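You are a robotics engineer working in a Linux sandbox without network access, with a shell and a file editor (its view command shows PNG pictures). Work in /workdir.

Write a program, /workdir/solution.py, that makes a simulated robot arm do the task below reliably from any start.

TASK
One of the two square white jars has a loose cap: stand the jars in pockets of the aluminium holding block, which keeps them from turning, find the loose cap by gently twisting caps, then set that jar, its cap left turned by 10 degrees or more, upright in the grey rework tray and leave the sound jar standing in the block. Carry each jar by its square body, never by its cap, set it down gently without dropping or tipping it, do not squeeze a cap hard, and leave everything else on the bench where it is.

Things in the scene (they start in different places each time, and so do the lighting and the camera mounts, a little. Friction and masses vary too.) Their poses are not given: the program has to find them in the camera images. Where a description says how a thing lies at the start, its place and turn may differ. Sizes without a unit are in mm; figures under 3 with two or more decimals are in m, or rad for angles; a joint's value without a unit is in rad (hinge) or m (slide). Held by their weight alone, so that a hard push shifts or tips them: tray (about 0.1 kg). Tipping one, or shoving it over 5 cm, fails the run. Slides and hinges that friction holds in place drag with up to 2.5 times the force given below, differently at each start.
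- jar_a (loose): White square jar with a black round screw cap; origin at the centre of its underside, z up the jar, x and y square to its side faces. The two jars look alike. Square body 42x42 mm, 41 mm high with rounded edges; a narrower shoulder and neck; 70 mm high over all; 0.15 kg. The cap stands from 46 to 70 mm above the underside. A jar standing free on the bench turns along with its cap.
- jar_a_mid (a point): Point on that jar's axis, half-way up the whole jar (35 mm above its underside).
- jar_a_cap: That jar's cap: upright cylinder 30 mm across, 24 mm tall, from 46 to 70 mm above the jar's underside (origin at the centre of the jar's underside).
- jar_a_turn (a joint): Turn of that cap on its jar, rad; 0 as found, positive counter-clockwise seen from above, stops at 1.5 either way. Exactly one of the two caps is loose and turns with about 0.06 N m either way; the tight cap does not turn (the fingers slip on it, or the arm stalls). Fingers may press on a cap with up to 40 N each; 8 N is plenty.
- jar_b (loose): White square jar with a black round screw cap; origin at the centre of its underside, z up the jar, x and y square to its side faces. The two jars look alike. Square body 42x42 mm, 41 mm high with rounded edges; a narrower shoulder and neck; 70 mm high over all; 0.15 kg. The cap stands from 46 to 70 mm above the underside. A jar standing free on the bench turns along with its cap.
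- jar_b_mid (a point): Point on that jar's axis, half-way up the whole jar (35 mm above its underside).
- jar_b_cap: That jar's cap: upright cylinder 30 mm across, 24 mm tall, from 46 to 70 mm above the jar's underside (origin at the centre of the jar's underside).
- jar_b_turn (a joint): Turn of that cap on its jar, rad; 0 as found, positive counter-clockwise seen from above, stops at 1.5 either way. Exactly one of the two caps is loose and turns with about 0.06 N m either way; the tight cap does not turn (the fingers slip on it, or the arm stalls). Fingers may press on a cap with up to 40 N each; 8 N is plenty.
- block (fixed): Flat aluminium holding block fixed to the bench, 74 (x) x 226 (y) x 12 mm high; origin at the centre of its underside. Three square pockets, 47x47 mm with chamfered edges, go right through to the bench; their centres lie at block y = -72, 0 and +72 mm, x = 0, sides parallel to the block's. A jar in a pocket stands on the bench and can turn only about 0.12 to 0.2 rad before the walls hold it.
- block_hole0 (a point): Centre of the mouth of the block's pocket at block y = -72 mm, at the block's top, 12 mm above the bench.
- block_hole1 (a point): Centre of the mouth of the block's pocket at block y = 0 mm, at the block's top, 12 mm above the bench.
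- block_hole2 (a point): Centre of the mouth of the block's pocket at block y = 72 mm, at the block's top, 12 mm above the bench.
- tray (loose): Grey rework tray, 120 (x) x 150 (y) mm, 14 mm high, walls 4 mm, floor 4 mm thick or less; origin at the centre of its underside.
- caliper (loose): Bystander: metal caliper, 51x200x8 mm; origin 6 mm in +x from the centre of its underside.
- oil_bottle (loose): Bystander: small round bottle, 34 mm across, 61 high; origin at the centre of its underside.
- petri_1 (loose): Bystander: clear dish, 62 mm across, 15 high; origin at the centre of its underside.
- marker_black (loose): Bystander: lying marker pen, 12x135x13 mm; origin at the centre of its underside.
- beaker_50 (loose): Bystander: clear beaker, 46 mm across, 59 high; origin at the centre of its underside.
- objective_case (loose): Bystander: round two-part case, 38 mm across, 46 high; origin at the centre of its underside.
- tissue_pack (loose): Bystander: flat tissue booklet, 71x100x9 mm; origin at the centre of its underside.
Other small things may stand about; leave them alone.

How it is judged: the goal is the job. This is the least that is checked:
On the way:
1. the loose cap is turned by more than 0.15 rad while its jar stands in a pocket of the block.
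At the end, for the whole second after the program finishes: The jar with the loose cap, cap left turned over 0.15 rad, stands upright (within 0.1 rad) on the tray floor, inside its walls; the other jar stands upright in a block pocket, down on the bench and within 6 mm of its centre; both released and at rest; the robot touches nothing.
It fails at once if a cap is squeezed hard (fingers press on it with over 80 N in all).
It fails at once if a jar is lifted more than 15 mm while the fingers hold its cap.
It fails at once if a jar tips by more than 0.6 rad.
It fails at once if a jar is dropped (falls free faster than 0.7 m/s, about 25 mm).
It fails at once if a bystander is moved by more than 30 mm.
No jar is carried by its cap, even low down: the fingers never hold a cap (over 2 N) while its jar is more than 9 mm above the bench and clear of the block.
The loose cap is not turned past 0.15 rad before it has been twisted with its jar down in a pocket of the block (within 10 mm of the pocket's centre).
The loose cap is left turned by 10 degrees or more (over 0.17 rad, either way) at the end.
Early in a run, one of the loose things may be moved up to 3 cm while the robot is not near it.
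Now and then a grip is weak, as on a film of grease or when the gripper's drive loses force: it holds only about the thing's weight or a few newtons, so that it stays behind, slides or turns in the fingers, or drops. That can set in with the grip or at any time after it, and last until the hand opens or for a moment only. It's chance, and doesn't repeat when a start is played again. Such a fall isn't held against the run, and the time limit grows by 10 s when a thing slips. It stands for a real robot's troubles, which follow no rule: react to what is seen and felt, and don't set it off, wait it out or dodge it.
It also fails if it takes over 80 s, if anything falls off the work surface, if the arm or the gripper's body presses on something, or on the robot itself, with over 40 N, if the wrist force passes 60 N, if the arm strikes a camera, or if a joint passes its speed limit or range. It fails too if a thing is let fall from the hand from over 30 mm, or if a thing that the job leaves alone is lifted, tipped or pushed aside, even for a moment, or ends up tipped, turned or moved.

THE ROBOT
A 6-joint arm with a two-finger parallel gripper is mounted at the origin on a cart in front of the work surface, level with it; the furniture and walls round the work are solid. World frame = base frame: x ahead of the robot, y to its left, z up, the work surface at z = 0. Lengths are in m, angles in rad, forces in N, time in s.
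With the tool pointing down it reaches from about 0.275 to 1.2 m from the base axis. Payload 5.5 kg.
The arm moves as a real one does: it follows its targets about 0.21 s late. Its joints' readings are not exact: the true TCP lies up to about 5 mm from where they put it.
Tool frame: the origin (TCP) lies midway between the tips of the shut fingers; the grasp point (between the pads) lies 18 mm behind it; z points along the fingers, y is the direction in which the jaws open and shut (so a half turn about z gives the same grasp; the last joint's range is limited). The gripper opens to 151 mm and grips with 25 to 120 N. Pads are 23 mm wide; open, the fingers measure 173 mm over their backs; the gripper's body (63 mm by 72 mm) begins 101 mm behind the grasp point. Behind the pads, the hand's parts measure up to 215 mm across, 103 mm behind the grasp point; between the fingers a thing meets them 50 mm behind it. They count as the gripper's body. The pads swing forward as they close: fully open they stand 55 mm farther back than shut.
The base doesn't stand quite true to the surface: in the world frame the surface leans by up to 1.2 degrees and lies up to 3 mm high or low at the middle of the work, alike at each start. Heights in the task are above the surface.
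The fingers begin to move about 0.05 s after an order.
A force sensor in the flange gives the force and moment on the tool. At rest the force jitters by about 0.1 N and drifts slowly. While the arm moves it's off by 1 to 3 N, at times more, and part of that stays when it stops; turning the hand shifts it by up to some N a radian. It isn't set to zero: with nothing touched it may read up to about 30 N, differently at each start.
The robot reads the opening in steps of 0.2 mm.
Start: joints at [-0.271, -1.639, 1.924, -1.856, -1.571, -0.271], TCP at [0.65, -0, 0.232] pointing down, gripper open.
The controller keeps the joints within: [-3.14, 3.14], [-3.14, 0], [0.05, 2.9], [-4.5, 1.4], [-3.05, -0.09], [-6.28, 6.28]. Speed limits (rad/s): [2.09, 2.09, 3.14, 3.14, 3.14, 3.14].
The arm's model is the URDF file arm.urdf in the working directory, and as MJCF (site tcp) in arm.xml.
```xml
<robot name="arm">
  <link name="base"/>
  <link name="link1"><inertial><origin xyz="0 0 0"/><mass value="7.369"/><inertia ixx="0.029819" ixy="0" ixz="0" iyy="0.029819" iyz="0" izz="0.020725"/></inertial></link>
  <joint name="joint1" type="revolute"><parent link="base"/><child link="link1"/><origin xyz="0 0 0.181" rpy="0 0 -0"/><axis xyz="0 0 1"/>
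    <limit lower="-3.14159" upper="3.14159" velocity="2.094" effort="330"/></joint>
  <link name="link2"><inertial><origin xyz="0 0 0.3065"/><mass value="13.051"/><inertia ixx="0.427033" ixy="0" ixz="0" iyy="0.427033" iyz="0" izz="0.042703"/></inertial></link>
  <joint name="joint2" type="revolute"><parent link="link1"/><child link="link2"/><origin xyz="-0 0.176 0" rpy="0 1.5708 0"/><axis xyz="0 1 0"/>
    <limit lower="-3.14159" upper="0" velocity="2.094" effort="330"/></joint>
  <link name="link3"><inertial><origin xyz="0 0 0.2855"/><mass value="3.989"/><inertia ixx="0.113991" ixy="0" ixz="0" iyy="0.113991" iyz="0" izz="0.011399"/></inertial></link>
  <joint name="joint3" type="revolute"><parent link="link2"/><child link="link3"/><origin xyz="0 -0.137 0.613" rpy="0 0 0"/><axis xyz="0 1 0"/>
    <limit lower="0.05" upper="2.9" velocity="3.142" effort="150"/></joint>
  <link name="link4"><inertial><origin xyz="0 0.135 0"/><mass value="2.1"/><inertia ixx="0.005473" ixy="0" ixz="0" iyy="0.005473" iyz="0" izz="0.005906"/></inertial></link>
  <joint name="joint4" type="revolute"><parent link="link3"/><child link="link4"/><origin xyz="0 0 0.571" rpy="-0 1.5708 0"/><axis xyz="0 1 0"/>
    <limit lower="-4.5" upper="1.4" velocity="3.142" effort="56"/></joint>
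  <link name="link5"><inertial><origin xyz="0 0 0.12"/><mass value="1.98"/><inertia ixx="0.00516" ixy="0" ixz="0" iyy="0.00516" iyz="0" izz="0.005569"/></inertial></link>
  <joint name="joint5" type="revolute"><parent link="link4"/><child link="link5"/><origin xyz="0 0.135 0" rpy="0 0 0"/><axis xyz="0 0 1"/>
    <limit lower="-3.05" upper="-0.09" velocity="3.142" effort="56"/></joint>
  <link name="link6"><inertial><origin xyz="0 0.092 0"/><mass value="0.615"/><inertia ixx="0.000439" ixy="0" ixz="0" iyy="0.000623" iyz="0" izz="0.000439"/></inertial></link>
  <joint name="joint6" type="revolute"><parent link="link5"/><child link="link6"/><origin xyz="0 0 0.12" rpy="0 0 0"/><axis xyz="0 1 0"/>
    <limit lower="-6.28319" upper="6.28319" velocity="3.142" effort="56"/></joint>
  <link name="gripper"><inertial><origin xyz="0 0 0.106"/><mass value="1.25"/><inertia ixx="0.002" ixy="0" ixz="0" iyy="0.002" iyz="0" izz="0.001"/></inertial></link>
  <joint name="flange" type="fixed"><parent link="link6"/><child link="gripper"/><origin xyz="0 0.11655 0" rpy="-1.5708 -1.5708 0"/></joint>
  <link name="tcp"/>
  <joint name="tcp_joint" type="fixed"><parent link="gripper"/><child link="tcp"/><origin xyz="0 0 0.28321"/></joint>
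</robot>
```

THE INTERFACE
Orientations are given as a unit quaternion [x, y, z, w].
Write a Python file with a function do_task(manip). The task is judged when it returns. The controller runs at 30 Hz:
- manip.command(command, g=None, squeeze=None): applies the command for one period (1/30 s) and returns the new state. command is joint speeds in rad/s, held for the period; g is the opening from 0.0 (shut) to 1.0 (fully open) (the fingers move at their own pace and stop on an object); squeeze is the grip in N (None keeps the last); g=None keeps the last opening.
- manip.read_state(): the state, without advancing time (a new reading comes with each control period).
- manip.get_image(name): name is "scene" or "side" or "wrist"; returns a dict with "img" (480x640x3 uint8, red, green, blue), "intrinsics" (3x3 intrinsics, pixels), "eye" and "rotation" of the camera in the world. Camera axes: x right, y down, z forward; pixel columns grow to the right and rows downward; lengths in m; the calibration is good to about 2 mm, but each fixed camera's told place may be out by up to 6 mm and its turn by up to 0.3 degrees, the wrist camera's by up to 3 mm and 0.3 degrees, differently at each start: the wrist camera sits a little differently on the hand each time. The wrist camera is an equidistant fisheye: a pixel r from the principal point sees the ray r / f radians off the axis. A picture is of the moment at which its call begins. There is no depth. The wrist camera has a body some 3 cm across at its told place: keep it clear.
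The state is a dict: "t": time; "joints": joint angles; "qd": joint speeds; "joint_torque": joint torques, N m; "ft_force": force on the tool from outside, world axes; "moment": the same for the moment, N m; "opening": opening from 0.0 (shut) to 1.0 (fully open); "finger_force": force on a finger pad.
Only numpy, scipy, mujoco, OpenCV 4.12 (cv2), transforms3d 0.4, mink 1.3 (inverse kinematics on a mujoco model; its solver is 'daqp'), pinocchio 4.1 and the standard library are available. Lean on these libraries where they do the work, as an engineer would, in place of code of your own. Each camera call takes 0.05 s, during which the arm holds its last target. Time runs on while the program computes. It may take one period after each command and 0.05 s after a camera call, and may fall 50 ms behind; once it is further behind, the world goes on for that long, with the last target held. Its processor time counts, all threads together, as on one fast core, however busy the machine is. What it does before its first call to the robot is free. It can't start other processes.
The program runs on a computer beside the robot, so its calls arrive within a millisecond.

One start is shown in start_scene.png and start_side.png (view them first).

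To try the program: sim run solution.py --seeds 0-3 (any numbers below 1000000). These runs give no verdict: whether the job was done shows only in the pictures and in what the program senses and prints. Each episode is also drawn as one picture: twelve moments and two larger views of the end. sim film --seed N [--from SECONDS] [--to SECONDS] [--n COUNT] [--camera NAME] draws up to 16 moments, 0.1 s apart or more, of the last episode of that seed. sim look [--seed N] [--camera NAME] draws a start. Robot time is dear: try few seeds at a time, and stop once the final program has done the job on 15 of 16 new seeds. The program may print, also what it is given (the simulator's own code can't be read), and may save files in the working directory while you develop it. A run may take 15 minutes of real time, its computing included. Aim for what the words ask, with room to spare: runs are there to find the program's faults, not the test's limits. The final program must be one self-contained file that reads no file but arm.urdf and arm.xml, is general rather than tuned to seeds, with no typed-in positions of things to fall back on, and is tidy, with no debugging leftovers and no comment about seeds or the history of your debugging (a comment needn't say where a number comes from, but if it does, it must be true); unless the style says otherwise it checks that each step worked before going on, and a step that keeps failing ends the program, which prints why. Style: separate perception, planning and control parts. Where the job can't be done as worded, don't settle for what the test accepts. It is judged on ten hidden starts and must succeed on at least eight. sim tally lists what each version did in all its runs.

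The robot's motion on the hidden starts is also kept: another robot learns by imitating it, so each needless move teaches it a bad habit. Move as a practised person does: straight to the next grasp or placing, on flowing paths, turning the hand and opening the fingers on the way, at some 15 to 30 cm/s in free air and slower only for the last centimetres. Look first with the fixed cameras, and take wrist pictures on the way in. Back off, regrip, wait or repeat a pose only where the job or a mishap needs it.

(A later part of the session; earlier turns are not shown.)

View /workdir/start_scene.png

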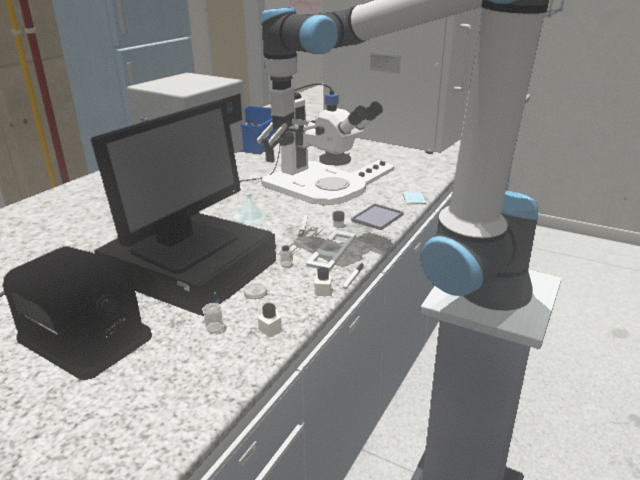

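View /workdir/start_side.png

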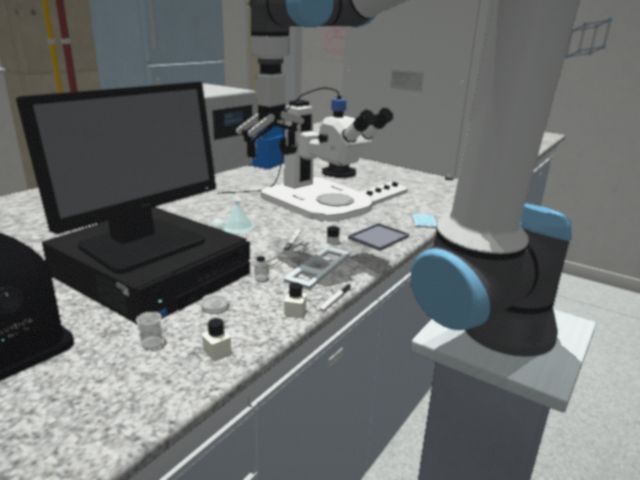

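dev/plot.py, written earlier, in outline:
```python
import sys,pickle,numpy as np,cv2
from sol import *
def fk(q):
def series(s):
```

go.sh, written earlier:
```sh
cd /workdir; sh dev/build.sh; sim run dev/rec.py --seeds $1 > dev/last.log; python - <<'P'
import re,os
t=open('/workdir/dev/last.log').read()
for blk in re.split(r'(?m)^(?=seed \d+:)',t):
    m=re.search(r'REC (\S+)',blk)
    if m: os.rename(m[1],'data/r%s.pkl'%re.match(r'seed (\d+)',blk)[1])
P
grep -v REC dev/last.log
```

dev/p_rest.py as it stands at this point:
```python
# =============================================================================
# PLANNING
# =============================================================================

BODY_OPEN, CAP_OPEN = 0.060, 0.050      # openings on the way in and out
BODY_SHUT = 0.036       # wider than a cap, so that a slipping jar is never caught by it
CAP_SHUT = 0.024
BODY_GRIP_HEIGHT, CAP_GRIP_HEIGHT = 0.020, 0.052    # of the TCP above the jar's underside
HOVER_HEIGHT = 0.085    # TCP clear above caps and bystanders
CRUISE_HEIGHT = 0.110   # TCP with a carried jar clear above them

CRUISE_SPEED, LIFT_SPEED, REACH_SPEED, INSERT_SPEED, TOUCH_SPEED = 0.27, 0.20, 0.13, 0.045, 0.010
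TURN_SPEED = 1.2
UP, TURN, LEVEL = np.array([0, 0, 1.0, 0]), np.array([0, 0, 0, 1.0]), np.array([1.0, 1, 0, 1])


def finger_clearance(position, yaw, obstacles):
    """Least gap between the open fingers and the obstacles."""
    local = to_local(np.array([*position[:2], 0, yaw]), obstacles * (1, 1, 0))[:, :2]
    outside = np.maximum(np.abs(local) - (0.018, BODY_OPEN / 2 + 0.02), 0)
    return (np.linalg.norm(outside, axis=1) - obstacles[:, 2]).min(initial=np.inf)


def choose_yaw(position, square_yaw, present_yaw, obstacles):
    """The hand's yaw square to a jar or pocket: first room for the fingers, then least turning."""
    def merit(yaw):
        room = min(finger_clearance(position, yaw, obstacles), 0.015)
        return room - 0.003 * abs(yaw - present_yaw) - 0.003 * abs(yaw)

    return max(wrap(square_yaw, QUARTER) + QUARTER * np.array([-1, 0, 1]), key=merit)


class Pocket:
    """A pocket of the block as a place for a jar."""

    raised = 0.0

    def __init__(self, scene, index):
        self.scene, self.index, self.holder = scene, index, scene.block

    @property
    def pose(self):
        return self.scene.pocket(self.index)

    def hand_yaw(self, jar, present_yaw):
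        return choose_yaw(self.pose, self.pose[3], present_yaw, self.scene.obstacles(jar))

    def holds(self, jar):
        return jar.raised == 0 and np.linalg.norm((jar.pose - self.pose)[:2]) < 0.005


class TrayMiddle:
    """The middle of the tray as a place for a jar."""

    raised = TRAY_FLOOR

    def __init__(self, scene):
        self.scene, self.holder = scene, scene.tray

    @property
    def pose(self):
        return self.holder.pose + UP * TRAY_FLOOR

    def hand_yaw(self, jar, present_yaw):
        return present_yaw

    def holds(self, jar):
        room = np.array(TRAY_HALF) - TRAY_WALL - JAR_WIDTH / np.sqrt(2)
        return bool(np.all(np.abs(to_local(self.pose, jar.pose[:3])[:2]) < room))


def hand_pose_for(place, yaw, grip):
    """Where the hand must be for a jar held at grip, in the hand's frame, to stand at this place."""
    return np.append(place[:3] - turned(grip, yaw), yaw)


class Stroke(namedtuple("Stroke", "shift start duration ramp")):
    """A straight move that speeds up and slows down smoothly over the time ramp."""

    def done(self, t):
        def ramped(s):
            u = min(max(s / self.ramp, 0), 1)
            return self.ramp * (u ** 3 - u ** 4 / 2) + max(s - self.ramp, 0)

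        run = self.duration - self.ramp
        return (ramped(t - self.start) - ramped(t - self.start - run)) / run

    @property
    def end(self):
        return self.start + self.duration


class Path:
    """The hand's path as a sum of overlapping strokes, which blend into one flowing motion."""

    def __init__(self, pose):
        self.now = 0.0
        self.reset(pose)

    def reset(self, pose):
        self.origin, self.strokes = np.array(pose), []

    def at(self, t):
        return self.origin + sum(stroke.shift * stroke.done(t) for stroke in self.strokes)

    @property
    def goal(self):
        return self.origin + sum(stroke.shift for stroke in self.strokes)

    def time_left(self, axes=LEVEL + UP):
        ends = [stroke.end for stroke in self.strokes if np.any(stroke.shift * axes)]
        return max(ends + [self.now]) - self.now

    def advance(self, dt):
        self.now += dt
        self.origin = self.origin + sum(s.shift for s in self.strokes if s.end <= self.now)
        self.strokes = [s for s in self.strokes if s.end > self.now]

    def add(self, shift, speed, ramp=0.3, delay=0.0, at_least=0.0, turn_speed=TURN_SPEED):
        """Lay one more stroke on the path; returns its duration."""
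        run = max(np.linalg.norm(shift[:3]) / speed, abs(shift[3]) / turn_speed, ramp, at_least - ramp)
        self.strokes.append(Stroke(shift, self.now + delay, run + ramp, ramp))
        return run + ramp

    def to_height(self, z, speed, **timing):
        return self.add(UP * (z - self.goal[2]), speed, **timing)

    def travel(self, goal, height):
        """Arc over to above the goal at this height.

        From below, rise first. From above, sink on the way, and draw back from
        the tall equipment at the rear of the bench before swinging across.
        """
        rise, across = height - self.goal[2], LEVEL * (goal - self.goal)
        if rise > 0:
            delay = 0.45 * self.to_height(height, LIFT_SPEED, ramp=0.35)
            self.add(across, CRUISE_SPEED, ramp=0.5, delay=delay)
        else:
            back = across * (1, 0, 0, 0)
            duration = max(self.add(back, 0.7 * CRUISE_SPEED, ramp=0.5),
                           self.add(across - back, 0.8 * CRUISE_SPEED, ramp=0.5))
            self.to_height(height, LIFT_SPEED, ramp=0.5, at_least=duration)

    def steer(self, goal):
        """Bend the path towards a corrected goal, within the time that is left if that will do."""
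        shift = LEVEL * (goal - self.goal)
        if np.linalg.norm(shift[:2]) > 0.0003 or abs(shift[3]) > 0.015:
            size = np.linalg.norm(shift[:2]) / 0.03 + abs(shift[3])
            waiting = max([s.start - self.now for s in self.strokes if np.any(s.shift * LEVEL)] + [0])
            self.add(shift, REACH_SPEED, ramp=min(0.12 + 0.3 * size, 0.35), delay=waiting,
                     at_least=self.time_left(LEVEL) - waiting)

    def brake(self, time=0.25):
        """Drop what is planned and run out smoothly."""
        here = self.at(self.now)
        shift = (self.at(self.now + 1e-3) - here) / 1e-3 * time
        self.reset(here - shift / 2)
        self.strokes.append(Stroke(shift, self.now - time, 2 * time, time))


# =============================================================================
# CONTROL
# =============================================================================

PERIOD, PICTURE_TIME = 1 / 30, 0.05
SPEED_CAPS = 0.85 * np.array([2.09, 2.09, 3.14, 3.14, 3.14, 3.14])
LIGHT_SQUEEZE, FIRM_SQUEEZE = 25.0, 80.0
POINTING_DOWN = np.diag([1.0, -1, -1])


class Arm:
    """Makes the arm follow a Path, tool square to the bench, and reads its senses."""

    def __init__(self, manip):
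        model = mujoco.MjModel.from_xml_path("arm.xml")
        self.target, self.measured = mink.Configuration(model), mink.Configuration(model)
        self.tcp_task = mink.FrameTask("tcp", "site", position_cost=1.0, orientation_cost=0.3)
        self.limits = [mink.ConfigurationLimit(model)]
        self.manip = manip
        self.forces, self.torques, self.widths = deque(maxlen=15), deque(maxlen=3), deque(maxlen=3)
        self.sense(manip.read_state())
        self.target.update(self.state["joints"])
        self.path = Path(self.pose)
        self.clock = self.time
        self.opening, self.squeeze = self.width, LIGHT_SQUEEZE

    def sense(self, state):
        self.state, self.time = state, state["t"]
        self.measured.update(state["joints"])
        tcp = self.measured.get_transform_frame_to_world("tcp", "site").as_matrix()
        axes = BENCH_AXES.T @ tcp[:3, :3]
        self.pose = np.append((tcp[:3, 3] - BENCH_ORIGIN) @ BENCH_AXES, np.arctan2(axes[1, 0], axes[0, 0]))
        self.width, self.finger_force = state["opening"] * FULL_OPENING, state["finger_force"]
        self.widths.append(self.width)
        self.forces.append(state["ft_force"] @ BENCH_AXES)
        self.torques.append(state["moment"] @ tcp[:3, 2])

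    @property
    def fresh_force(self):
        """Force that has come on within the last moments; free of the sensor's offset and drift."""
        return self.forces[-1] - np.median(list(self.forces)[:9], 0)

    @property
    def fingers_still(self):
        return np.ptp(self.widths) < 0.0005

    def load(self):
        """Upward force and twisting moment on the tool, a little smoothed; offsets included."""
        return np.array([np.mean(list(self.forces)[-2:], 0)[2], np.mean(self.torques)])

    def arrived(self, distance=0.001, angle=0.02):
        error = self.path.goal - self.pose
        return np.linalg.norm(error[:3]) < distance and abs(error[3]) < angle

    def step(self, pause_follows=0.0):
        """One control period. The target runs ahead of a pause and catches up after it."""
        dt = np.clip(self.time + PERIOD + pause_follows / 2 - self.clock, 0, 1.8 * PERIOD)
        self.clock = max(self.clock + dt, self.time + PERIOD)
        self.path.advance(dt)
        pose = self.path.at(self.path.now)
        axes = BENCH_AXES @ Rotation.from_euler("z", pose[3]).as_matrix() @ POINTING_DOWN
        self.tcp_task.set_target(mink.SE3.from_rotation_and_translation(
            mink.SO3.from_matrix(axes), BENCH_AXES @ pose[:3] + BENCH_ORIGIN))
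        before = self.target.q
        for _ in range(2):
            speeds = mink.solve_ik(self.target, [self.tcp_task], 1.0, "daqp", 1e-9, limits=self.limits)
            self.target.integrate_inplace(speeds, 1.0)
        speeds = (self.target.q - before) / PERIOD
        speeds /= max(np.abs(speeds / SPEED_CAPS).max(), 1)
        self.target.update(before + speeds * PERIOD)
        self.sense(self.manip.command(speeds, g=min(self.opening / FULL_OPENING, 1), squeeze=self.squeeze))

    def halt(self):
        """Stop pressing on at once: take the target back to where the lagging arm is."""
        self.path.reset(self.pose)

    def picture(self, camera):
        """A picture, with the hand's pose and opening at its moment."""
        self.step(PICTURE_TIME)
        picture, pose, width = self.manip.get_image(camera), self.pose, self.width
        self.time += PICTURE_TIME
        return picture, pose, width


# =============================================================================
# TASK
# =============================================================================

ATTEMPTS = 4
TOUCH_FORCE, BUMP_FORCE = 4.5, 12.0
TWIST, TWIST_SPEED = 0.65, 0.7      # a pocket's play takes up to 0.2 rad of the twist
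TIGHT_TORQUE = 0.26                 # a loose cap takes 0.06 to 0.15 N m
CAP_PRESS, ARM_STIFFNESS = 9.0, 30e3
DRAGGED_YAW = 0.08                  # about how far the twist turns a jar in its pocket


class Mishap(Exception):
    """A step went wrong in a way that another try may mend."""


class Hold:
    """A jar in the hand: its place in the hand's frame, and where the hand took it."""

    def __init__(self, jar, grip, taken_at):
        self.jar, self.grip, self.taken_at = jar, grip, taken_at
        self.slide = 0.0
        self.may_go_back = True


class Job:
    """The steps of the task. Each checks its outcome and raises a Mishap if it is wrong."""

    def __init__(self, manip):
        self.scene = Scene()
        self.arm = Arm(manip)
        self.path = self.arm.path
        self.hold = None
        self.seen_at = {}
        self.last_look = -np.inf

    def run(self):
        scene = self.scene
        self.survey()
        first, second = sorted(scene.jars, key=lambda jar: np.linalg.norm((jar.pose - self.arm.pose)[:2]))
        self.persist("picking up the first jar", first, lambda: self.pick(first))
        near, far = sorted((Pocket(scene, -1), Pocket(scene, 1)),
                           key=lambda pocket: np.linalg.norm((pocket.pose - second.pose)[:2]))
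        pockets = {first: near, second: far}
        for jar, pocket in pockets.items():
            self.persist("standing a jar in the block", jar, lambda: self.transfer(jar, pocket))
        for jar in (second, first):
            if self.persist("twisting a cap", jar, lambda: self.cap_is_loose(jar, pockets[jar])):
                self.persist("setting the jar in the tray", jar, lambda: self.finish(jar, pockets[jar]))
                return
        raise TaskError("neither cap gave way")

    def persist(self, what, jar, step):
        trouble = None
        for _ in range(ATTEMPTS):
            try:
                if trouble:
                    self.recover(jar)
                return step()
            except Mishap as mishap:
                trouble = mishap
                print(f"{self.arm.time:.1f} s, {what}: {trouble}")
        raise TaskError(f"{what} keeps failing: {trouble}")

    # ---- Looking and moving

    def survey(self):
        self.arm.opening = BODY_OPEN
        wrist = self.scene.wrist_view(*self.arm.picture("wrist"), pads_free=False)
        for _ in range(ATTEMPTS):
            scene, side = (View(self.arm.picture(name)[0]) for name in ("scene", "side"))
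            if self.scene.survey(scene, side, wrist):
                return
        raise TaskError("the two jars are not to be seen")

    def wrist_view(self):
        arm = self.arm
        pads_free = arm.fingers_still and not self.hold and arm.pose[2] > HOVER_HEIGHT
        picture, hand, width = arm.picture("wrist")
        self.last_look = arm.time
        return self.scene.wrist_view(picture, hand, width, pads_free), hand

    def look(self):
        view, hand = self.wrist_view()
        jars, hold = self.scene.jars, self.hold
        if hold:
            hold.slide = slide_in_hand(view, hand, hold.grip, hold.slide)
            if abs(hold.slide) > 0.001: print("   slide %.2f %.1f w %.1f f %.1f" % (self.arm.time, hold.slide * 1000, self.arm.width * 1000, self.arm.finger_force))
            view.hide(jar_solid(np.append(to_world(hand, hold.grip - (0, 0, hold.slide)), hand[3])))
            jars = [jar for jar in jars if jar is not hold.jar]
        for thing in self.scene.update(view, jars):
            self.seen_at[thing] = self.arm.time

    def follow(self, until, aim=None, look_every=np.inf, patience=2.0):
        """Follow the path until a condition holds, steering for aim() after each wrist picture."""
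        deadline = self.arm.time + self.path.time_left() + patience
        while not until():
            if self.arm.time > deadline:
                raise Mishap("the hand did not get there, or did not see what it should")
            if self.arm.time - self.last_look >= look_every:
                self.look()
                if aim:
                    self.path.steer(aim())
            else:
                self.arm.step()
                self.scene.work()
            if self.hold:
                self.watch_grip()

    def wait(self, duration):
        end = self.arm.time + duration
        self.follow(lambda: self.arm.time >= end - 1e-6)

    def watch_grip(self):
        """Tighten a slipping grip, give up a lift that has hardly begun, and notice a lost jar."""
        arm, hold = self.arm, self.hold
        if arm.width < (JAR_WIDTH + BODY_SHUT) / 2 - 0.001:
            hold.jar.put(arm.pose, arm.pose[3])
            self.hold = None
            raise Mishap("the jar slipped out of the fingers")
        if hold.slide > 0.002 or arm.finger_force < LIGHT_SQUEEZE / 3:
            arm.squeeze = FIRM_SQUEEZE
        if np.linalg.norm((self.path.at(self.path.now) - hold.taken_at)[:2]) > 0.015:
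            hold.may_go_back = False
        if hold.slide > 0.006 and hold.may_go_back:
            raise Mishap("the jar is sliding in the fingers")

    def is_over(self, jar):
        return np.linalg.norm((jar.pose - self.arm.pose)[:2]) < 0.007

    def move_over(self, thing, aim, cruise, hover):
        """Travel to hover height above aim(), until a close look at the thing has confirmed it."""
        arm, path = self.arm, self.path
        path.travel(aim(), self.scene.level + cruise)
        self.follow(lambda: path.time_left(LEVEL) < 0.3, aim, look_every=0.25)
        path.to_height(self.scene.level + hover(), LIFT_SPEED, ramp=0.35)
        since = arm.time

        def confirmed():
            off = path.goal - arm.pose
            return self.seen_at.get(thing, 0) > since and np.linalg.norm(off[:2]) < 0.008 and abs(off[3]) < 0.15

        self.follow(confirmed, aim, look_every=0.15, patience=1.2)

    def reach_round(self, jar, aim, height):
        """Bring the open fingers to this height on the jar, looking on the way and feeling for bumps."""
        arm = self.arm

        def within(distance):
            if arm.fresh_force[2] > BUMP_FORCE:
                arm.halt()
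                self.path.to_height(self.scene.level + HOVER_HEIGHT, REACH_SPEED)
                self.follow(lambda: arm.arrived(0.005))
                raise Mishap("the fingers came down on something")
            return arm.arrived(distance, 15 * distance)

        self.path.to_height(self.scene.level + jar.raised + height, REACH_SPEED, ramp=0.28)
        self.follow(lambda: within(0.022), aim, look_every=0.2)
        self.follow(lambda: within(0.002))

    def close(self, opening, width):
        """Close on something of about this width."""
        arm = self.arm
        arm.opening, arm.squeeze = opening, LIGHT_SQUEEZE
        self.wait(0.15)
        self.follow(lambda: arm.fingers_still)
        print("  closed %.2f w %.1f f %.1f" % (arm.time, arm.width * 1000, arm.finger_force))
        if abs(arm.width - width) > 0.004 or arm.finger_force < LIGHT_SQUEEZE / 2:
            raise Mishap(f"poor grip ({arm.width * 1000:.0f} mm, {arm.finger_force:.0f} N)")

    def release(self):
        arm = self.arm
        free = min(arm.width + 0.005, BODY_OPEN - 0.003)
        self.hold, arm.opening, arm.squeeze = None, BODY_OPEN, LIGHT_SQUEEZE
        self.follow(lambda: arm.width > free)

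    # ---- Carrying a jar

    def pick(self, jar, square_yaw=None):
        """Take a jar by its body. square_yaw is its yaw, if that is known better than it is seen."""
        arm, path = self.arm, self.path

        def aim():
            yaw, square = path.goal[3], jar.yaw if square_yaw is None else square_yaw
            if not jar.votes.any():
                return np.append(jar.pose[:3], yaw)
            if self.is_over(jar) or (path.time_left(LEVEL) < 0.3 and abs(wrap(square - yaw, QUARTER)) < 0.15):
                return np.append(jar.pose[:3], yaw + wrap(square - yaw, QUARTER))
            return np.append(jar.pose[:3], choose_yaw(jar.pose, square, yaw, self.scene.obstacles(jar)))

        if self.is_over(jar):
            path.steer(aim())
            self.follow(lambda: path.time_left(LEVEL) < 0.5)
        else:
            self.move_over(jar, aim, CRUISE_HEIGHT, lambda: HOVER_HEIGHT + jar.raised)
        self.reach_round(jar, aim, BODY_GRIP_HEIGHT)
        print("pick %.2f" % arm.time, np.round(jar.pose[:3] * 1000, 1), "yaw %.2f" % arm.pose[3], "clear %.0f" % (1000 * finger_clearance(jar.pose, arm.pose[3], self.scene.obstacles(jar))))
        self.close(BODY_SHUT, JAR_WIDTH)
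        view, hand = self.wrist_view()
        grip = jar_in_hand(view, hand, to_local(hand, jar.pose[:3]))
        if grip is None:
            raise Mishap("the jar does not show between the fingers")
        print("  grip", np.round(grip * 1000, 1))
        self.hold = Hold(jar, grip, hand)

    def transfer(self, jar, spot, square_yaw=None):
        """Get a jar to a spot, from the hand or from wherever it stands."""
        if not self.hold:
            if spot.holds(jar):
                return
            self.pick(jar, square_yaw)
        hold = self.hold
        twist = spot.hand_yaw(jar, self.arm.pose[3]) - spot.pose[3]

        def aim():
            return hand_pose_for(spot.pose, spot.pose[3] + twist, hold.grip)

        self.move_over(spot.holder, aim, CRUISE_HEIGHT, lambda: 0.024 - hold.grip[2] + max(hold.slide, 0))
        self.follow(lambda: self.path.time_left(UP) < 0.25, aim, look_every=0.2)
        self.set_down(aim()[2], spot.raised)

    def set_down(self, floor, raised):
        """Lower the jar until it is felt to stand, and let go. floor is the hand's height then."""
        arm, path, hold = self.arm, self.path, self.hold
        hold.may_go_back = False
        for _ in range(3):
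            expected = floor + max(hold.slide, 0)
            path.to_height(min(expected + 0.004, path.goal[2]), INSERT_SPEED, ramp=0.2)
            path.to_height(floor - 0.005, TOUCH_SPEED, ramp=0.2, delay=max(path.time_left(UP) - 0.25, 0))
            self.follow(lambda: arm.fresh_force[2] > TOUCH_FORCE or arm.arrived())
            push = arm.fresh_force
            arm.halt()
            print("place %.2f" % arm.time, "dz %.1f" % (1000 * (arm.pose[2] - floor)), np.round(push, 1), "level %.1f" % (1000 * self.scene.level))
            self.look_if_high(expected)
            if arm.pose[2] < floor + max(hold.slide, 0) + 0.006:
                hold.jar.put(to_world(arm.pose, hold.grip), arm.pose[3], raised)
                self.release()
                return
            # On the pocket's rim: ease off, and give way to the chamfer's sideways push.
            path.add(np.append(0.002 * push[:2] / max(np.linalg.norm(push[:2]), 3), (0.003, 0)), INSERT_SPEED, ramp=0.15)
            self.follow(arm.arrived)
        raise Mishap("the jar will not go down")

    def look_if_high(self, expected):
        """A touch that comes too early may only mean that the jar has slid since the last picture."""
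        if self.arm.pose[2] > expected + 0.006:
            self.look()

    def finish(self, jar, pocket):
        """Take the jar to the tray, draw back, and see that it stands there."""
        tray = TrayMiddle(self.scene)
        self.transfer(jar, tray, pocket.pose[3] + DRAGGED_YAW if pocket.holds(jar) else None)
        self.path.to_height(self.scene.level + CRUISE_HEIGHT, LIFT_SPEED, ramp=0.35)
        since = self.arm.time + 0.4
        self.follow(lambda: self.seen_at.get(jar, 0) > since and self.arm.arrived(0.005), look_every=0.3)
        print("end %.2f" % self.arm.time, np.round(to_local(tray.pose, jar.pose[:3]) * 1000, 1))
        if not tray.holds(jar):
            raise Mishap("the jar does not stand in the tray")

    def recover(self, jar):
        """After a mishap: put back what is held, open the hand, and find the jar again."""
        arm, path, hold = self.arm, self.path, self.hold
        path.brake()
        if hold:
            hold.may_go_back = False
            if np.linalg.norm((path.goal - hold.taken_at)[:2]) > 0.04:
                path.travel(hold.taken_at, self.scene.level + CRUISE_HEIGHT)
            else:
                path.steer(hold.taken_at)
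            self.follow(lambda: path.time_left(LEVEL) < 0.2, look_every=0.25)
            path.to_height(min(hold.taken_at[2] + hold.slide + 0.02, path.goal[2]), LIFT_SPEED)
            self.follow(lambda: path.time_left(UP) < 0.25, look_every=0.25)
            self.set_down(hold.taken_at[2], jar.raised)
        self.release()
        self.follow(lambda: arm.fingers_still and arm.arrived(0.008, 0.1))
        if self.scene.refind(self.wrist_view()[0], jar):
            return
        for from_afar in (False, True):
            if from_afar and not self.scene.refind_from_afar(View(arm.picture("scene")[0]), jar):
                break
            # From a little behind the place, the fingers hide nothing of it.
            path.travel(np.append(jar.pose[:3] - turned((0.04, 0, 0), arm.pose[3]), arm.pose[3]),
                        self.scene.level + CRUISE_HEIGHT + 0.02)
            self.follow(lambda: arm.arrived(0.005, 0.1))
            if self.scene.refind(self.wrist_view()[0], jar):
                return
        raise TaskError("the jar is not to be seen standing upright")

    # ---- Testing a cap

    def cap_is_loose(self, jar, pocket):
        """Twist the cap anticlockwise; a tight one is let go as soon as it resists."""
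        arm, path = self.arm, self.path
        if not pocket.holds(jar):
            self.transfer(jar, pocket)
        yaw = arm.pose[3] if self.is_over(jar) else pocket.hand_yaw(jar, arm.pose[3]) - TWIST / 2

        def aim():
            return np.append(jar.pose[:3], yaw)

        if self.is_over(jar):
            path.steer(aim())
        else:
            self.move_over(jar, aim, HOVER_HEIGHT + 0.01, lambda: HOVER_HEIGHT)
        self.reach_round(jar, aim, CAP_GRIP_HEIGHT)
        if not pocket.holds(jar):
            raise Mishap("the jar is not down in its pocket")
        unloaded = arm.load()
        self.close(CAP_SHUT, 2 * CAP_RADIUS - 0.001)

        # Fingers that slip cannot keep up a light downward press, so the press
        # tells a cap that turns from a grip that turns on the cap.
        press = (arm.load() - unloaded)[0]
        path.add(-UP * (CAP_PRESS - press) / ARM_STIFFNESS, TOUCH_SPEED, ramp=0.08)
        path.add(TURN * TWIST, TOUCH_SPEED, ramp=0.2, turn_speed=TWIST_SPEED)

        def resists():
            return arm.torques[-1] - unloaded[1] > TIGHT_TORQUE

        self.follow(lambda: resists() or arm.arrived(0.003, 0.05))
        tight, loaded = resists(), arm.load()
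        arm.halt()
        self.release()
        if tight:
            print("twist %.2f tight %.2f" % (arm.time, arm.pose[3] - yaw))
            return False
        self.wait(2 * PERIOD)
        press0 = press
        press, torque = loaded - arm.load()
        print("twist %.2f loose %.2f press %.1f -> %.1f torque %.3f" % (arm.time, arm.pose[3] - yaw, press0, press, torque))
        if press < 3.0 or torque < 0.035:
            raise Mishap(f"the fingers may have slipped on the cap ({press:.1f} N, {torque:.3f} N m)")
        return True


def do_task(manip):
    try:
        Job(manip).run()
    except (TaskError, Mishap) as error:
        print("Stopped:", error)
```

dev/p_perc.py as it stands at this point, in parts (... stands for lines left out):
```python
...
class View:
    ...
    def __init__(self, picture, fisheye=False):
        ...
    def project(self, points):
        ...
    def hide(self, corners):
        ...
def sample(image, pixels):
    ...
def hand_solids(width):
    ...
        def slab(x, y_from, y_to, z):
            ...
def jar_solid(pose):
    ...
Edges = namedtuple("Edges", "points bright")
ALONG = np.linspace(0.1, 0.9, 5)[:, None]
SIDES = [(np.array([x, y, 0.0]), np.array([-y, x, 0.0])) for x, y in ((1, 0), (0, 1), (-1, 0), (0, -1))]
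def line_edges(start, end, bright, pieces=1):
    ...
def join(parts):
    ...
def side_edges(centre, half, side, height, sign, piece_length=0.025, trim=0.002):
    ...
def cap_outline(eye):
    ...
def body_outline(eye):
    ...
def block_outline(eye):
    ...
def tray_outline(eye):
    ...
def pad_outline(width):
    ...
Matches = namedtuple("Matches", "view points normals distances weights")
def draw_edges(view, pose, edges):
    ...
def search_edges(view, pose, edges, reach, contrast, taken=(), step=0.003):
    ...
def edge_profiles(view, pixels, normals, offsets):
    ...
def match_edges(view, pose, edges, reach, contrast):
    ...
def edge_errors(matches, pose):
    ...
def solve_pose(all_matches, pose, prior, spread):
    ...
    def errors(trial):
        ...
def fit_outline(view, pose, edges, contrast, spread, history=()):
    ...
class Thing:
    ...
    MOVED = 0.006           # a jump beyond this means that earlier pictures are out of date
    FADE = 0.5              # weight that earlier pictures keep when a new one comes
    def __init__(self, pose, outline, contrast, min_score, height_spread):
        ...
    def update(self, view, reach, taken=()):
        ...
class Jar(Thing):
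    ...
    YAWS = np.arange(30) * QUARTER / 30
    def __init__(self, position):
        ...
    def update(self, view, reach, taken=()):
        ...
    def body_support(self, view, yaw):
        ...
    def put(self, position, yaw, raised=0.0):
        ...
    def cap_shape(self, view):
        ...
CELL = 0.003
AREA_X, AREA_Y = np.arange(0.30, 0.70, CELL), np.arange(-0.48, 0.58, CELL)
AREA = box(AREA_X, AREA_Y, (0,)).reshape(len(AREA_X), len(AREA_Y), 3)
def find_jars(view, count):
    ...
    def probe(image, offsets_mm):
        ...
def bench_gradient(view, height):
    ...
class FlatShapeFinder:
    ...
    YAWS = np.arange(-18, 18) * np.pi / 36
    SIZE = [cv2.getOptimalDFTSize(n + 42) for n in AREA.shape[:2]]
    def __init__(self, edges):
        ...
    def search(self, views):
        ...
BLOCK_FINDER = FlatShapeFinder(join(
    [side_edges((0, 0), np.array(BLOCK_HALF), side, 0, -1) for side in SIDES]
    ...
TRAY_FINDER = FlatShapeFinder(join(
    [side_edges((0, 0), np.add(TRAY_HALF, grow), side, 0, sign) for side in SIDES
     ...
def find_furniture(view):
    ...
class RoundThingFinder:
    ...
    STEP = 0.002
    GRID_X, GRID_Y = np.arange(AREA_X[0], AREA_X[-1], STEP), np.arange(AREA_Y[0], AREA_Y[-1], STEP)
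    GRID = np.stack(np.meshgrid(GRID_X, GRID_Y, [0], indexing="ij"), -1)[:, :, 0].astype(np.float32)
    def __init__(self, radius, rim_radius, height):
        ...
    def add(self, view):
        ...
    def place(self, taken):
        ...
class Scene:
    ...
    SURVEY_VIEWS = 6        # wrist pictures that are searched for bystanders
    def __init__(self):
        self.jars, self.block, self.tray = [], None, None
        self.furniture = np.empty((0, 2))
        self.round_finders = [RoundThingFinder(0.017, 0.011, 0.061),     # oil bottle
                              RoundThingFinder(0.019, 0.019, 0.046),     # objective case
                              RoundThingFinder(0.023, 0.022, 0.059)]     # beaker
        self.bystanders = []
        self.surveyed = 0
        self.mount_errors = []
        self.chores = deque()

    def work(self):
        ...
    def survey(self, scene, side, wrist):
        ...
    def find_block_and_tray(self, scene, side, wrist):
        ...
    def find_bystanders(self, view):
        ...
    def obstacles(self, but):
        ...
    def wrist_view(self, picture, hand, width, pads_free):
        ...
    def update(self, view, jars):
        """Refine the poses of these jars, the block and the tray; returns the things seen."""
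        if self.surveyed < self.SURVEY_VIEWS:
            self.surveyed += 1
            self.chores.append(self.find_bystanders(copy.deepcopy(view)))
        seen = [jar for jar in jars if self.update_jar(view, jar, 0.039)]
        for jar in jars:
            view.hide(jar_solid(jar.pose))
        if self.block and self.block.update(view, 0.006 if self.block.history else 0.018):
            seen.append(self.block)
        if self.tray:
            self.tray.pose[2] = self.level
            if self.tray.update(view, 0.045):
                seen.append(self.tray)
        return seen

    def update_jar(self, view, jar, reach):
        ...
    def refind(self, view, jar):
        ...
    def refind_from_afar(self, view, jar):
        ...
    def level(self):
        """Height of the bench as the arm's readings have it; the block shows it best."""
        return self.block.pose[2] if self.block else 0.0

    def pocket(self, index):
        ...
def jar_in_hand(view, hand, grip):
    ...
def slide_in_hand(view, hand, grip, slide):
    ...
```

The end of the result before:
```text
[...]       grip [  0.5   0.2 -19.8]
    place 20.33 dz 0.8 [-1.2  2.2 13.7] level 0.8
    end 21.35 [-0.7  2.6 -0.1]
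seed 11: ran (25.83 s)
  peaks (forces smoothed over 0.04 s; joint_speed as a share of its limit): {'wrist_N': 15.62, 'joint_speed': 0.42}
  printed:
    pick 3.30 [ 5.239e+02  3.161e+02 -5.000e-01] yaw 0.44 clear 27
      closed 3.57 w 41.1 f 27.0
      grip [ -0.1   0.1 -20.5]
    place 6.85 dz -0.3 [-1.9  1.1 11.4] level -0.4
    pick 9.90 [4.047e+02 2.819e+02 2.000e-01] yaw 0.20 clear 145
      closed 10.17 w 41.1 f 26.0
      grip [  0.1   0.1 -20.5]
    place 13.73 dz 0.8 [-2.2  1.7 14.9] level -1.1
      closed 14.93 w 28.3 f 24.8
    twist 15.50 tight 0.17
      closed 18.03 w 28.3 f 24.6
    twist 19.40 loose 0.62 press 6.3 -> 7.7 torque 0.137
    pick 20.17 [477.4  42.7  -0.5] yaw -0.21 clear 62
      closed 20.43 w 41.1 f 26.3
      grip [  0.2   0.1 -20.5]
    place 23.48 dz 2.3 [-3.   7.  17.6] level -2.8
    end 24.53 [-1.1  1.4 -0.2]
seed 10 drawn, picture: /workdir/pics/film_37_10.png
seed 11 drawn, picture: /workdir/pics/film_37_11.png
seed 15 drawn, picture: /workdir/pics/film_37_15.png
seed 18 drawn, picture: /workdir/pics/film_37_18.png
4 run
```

```bash
cd /workdir/dev; python plot.py 10; cd ..; sim film --seed 10 --from 3.4 --to 6.4 --n 12 --camera wrist
```

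View /workdir/pics/plot.png

```text
picture: /workdir/pics/part_0_10.png
```

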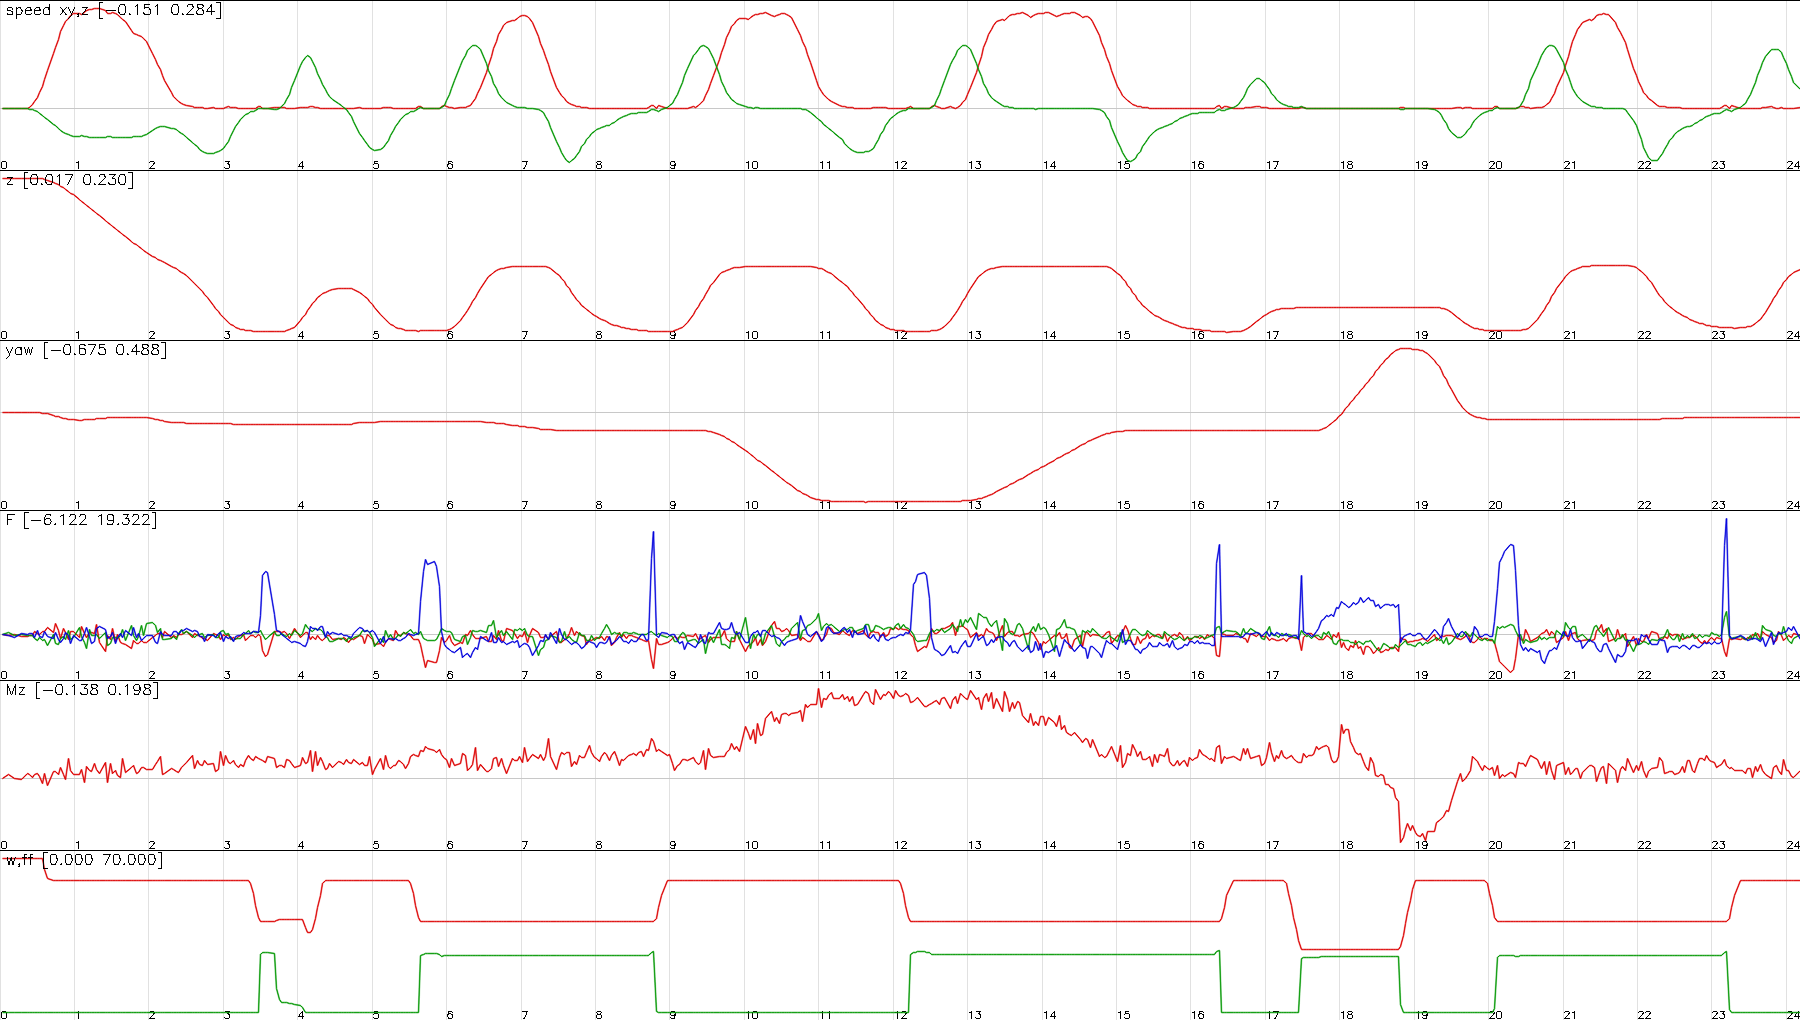

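```bash
cd /workdir/dev; cat > slope.py <<'E'
from plot import *
import glob,re
for f in sorted(glob.glob('../data/r[0-9]*.pkl')):
    s=re.search(r'r(\d+)',f)[1]; d=series(s); k=(d['w']>50)&(d['ff']<1)|(d['P'][:,2]>.06)
    q=np.array([l[0]['joints'] for l in d['log']])
    A=np.c_[np.ones(len(k)),d['P'][:,3],q[:,0],d['t']]; c=np.linalg.lstsq(A[k],d['M'][k],rcond=None)[0]; r=d['M']-A@c
    c2=np.linalg.lstsq(A[k,:2],d['M'][k],rcond=None)[0]; r2=d['M']-A[:,:2]@c2
    cf=np.linalg.lstsq(A[k],d['F'][k,2],rcond=None)[0]
    cap=(d['w']<32)&(d['ff']>5)
    print(s,np.round(c,3),'res %.3f (%.3f)'%(r[k].std(),r2[k].std()),'yawrange %.2f'%np.ptp(d['P'][:,3]),'capmax %.2f'%r[cap].max(),'ffmax %.1f'%d['ff'][cap].max(),'Fz/rad %.1f'%cf[1])
E
python slope.py
```

```text
0 [ 0.011 -0.023  0.     0.   ] res 0.006 (0.006) yawrange 0.95 capmax 0.44 ffmax 25.7 Fz/rad 0.8
10 [ 0.14 -0.26  0.   -0.  ] res 0.013 (0.013) yawrange 1.16 capmax 0.11 ffmax 25.3 Fz/rad 1.3
11 [-0.029 -0.025  0.004 -0.   ] res 0.006 (0.007) yawrange 1.12 capmax 0.36 ffmax 26.1 Fz/rad -0.3
15 [ 0.009 -0.114 -0.006 -0.   ] res 0.012 (0.012) yawrange 0.68 capmax 0.13 ffmax 25.2 Fz/rad 0.6
18 [-0.162 -0.091 -0.002  0.   ] res 0.015 (0.015) yawrange 0.95 capmax 0.07 ffmax 25.6 Fz/rad 0.7
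2 [ 0.001  0.001  0.002 -0.   ] res 0.012 (0.012) yawrange 1.57 capmax 0.60 ffmax 25.7 Fz/rad -0.0
```

```bash
cd /workdir/dev; python - <<'E'
r=open('p_rest.py').read()
a=r.index("        def resists():"); b=r.index("def do_task")
r=r[:a]+'''        def resists():
            return arm.torques[-1] - unloaded[1] > STOP_TORQUE + TORQUE_DRIFT * (arm.pose[3] - yaw)

        self.follow(lambda: resists() or arm.arrived(0.003, 0.05))
        turn, loaded = arm.pose[3] - yaw, np.maximum(arm.load(), (-np.inf, arm.torques[-1]))
        arm.halt()
        self.release()
        self.wait(2 * PERIOD)
        # The sensor's offset shifts as the hand turns; the drop on letting go is free of it.
        press0 = press
        press, torque = loaded - arm.load()
        print("twist %.2f turn %.2f press %.1f -> %.1f torque %.3f" % (arm.time, turn, press0, press, torque))
        if torque > TIGHT_TORQUE:
            return False
        if press < 3.0 or torque < 0.035 or turn < 0.75 * TWIST:
            raise Mishap(f"the twist was unclear ({turn:.2f} rad, {press:.1f} N, {torque:.3f} N m)")
        return True


'''+r[b:]
r=r.replace('''TIGHT_TORQUE = 0.26                 # a loose cap takes 0.06 to 0.15 N m
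CAP_PRESS, ARM_STIFFNESS = 9.0, 30e3
''','''TIGHT_TORQUE = 0.21                 # a loose cap takes 0.06 to 0.15 N m
STOP_TORQUE, TORQUE_DRIFT = 0.26, 0.15      # twist no harder than this, plus this much per rad turned
CAP_PRESS, ARM_STIFFNESS = 9.0, 22e3
''')
r=r.replace('''        if hold.slide > 0.002 or arm.finger_force < LIGHT_SQUEEZE / 3:
''','''        limp = arm.finger_force < LIGHT_SQUEEZE / 3
        if limp or hold.slide > 0.002:
''').replace('''        if hold.slide > 0.006 and hold.may_go_back:
            raise Mishap("the jar is sliding in the fingers")''','''        if hold.may_go_back and (limp or hold.slide > 0.005):
            raise Mishap("the grip is too weak")''').replace("def brake(self, time=0.25)","def brake(self, time=0.2)")
open('p_rest.py','w').write(r)
p=open('p_perc.py').read()
p=p.replace('''            seen.append(self.block)
''','''            seen.append(self.block)
            self.block_heights.append(self.block.pose[2])
''').replace('''        return self.block.pose[2] if self.block else 0.0''','''        return np.mean(self.block_heights) if self.block_heights else 0.0''').replace('''        self.mount_errors = []
''','''        self.mount_errors, self.block_heights = [], []
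''')
open('p_perc.py','w').write(p)
E
sh go.sh 1,3,4,5,6,7,8,9 | grep -v -e closed -e '  grip' -e printed -e drawn
```

```text
seed 1: ran (22.33 s)
  peaks (forces smoothed over 0.04 s; joint_speed as a share of its limit): {'wrist_N': 17.88, 'joint_speed': 0.34}
    pick 2.82 [4.631e+02 2.000e+02 1.000e-01] yaw -0.17 clear 101
    place 5.85 dz -0.1 [-4.9  0.7 15.6] level 0.0
    pick 9.10 [466.5 420.3  -0. ] yaw 0.08 clear 54
    place 13.38 dz -0.6 [-3.2  3.4 12.4] level -0.1
    twist 15.95 turn 0.60 press 1.1 -> 6.5 torque 0.113
    pick 16.95 [ 4.858e+02 -5.240e+01 -1.000e-01] yaw 0.16 clear 63
    place 19.98 dz -0.0 [-3.5  3.9 16.3] level -0.1
    end 21.03 [-0.  3.  0.]
seed 3: ran (26.18 s)
  peaks (forces smoothed over 0.04 s; joint_speed as a share of its limit): {'wrist_N': 17.51, 'joint_speed': 0.43}
    pick 3.20 [399.7 296.9   0.4] yaw 0.86 clear 38
    place 6.47 dz -0.1 [-0.4  0.2  4.9] level 0.3
    pick 9.40 [4.511e+02 3.495e+02 3.000e-01] yaw -0.15 clear 48
    place 13.40 dz -0.9 [-2.5  1.4 14.1] level 0.3
    twist 15.37 turn 0.19 press 1.4 -> 3.9 torque 0.679
    twist 19.27 turn 0.60 press 7.3 -> 8.1 torque 0.107
    pick 20.03 [4.802e+02 1.063e+02 3.000e-01] yaw 0.19 clear 63
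    place 23.87 dz -0.1 [-1.7  3.9 12. ] level 0.4
    end 24.88 [-0.   3.1 -0. ]
seed 4: ran (23.38 s)
  peaks (forces smoothed over 0.04 s; joint_speed as a share of its limit): {'wrist_N': 18.02, 'joint_speed': 0.34}
    pick 3.20 [453.2 296.6  -1.6] yaw -0.04 clear 16
    place 6.62 dz -0.6 [-3.9  1.6 12. ] level -1.8
    pick 9.87 [448.3 393.6  -1.7] yaw 0.02 clear 52
    place 14.15 dz -0.8 [-4.4  2.9 16.7] level -1.8
    twist 16.72 turn 0.60 press 1.6 -> 5.7 torque 0.072
    pick 17.72 [484.6 -71.1  -1.8] yaw -0.06 clear 63
    place 21.07 dz -0.1 [-3.1  4.5 12.5] level -1.7
    end 22.08 [0.1 0.1 0. ]
seed 5: ran (26.27 s)
  peaks (forces smoothed over 0.04 s; joint_speed as a share of its limit): {'wrist_N': 18.12, 'joint_speed': 0.42}
    pick 3.20 [ 3.983e+02  2.449e+02 -2.000e-01] yaw 0.56 clear 125
    place 6.37 dz -0.4 [-2.   0.4 11.4] level -0.3
    pick 9.37 [ 5.120e+02  3.889e+02 -4.000e-01] yaw -0.29 clear 13
    place 13.33 dz -0.2 [0.4 0.9 4.5] level -0.5
    twist 15.27 turn 0.17 press 1.3 -> 4.2 torque 0.709
    twist 19.17 turn 0.60 press 5.6 -> 8.1 torque 0.143
    pick 19.93 [528.5 132.8  -0.6] yaw 0.00 clear 36
    place 23.95 dz 0.3 [-1.2  2.5 13. ] level -0.7
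    end 24.97 [ 0.3 -0.1 -0. ]
seed 6: ran (29.1 s)
  peaks (forces smoothed over 0.04 s; joint_speed as a share of its limit): {'wrist_N': 19.05, 'joint_speed': 0.42}
    pick 3.05 [4.852e+02 2.736e+02 4.000e-01] yaw 0.43 clear 70
    3.5 s, standing a jar in the block: the grip is too weak
    place 4.87 dz -4.2 [-0.5  0.8 -0.1] level 0.5
       refind [486. 274.   1.  -0.] h -0.7 misfit 0.25 support 0.78
    pick 5.68 [485.5 273.7   0.5] yaw 0.43 clear 70
    place 8.95 dz -0.6 [-3.4  1.4 14.3] level 0.7
    pick 12.20 [396.2 397.3   0.6] yaw 0.68 clear 113
    place 16.48 dz -1.1 [-2.4  2.9 11.5] level 0.5
    twist 18.35 turn 0.14 press 1.9 -> 6.1 torque 0.365
    twist 22.32 turn 0.60 press 5.2 -> 9.7 torque 0.133
    pick 23.08 [449.9  76.5   0.7] yaw 0.10 clear 64
    place 26.78 dz -0.3 [-0.2  2.9  9.3] level 0.8
    end 27.80 [ 0.5  0.1 -0. ]
seed 7: ran (22.43 s)
  peaks (forces smoothed over 0.04 s; joint_speed as a share of its limit): {'wrist_N': 18.04, 'joint_speed': 0.34}
    pick 3.05 [423.  212.6   0.7] yaw -0.23 clear 77
    place 6.15 dz -0.2 [-1.2  1.4  7.7] level 0.7
    pick 9.37 [401.5 372.6   0.6] yaw 0.07 clear 121
    place 13.58 dz -0.3 [-2.4  2.2 12.7] level 0.5
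    twist 16.15 turn 0.60 press 2.1 -> 7.8 torque 0.157
    pick 17.15 [469.2 -76.6   0.5] yaw -0.06 clear 62
    place 20.12 dz 0.0 [-2.8  4.  13. ] level 0.5
    end 21.13 [-0.1 -0.   0. ]
seed 8: ran (27.47 s)
  peaks (forces smoothed over 0.04 s; joint_speed as a share of its limit): {'wrist_N': 15.16, 'joint_speed': 0.46}
    pick 2.92 [456.1 236.5   1. ] yaw -0.23 clear 85
    place 5.98 dz -0.6 [-3.3 -0.1 15.3] level 1.1
    pick 9.20 [466.4 427.8   1.2] yaw -0.23 clear 46
    place 12.88 dz 10.1 [2.1 1.7 9.9] level 1.3
       slide 12.97 2.5 w 41.1 f 27.3
    place 14.37 dz 1.3 [-1.5 -0.1  7.4] level 1.2
    twist 16.37 turn 0.21 press 1.1 -> 5.8 torque 0.750
    twist 20.30 turn 0.60 press 5.9 -> 9.4 torque 0.141
    pick 21.07 [447.6 113.4   1.1] yaw 0.17 clear 63
    place 25.15 dz -0.0 [-1.   3.4 11.8] level 0.9
    end 26.17 [-0.2 -0.9 -0. ]
seed 9: ran (26.88 s)
  peaks (forces smoothed over 0.04 s; joint_speed as a share of its limit): {'wrist_N': 19.78, 'joint_speed': 0.4}
    pick 3.20 [404.1 265.   -0. ] yaw 0.49 clear 107
    place 6.40 dz -1.0 [-2.9 -0.1 12.3] level 0.2
    pick 9.75 [430.6 451.7   0. ] yaw 0.82 clear 53
    place 14.10 dz -0.8 [-2.3  2.5 10.9] level -0.4
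    twist 15.97 turn 0.12 press 1.4 -> 11.5 torque 0.349
    twist 19.87 turn 0.60 press 6.8 -> 8.8 torque 0.123
    pick 20.63 [ 4.787e+02  1.048e+02 -1.000e-01] yaw 0.17 clear 54
    place 24.57 dz -0.3 [ 0.3  3.4 10.8] level -0.1
    end 25.58 [ 0.2 -0.7  0. ]
8 run
```

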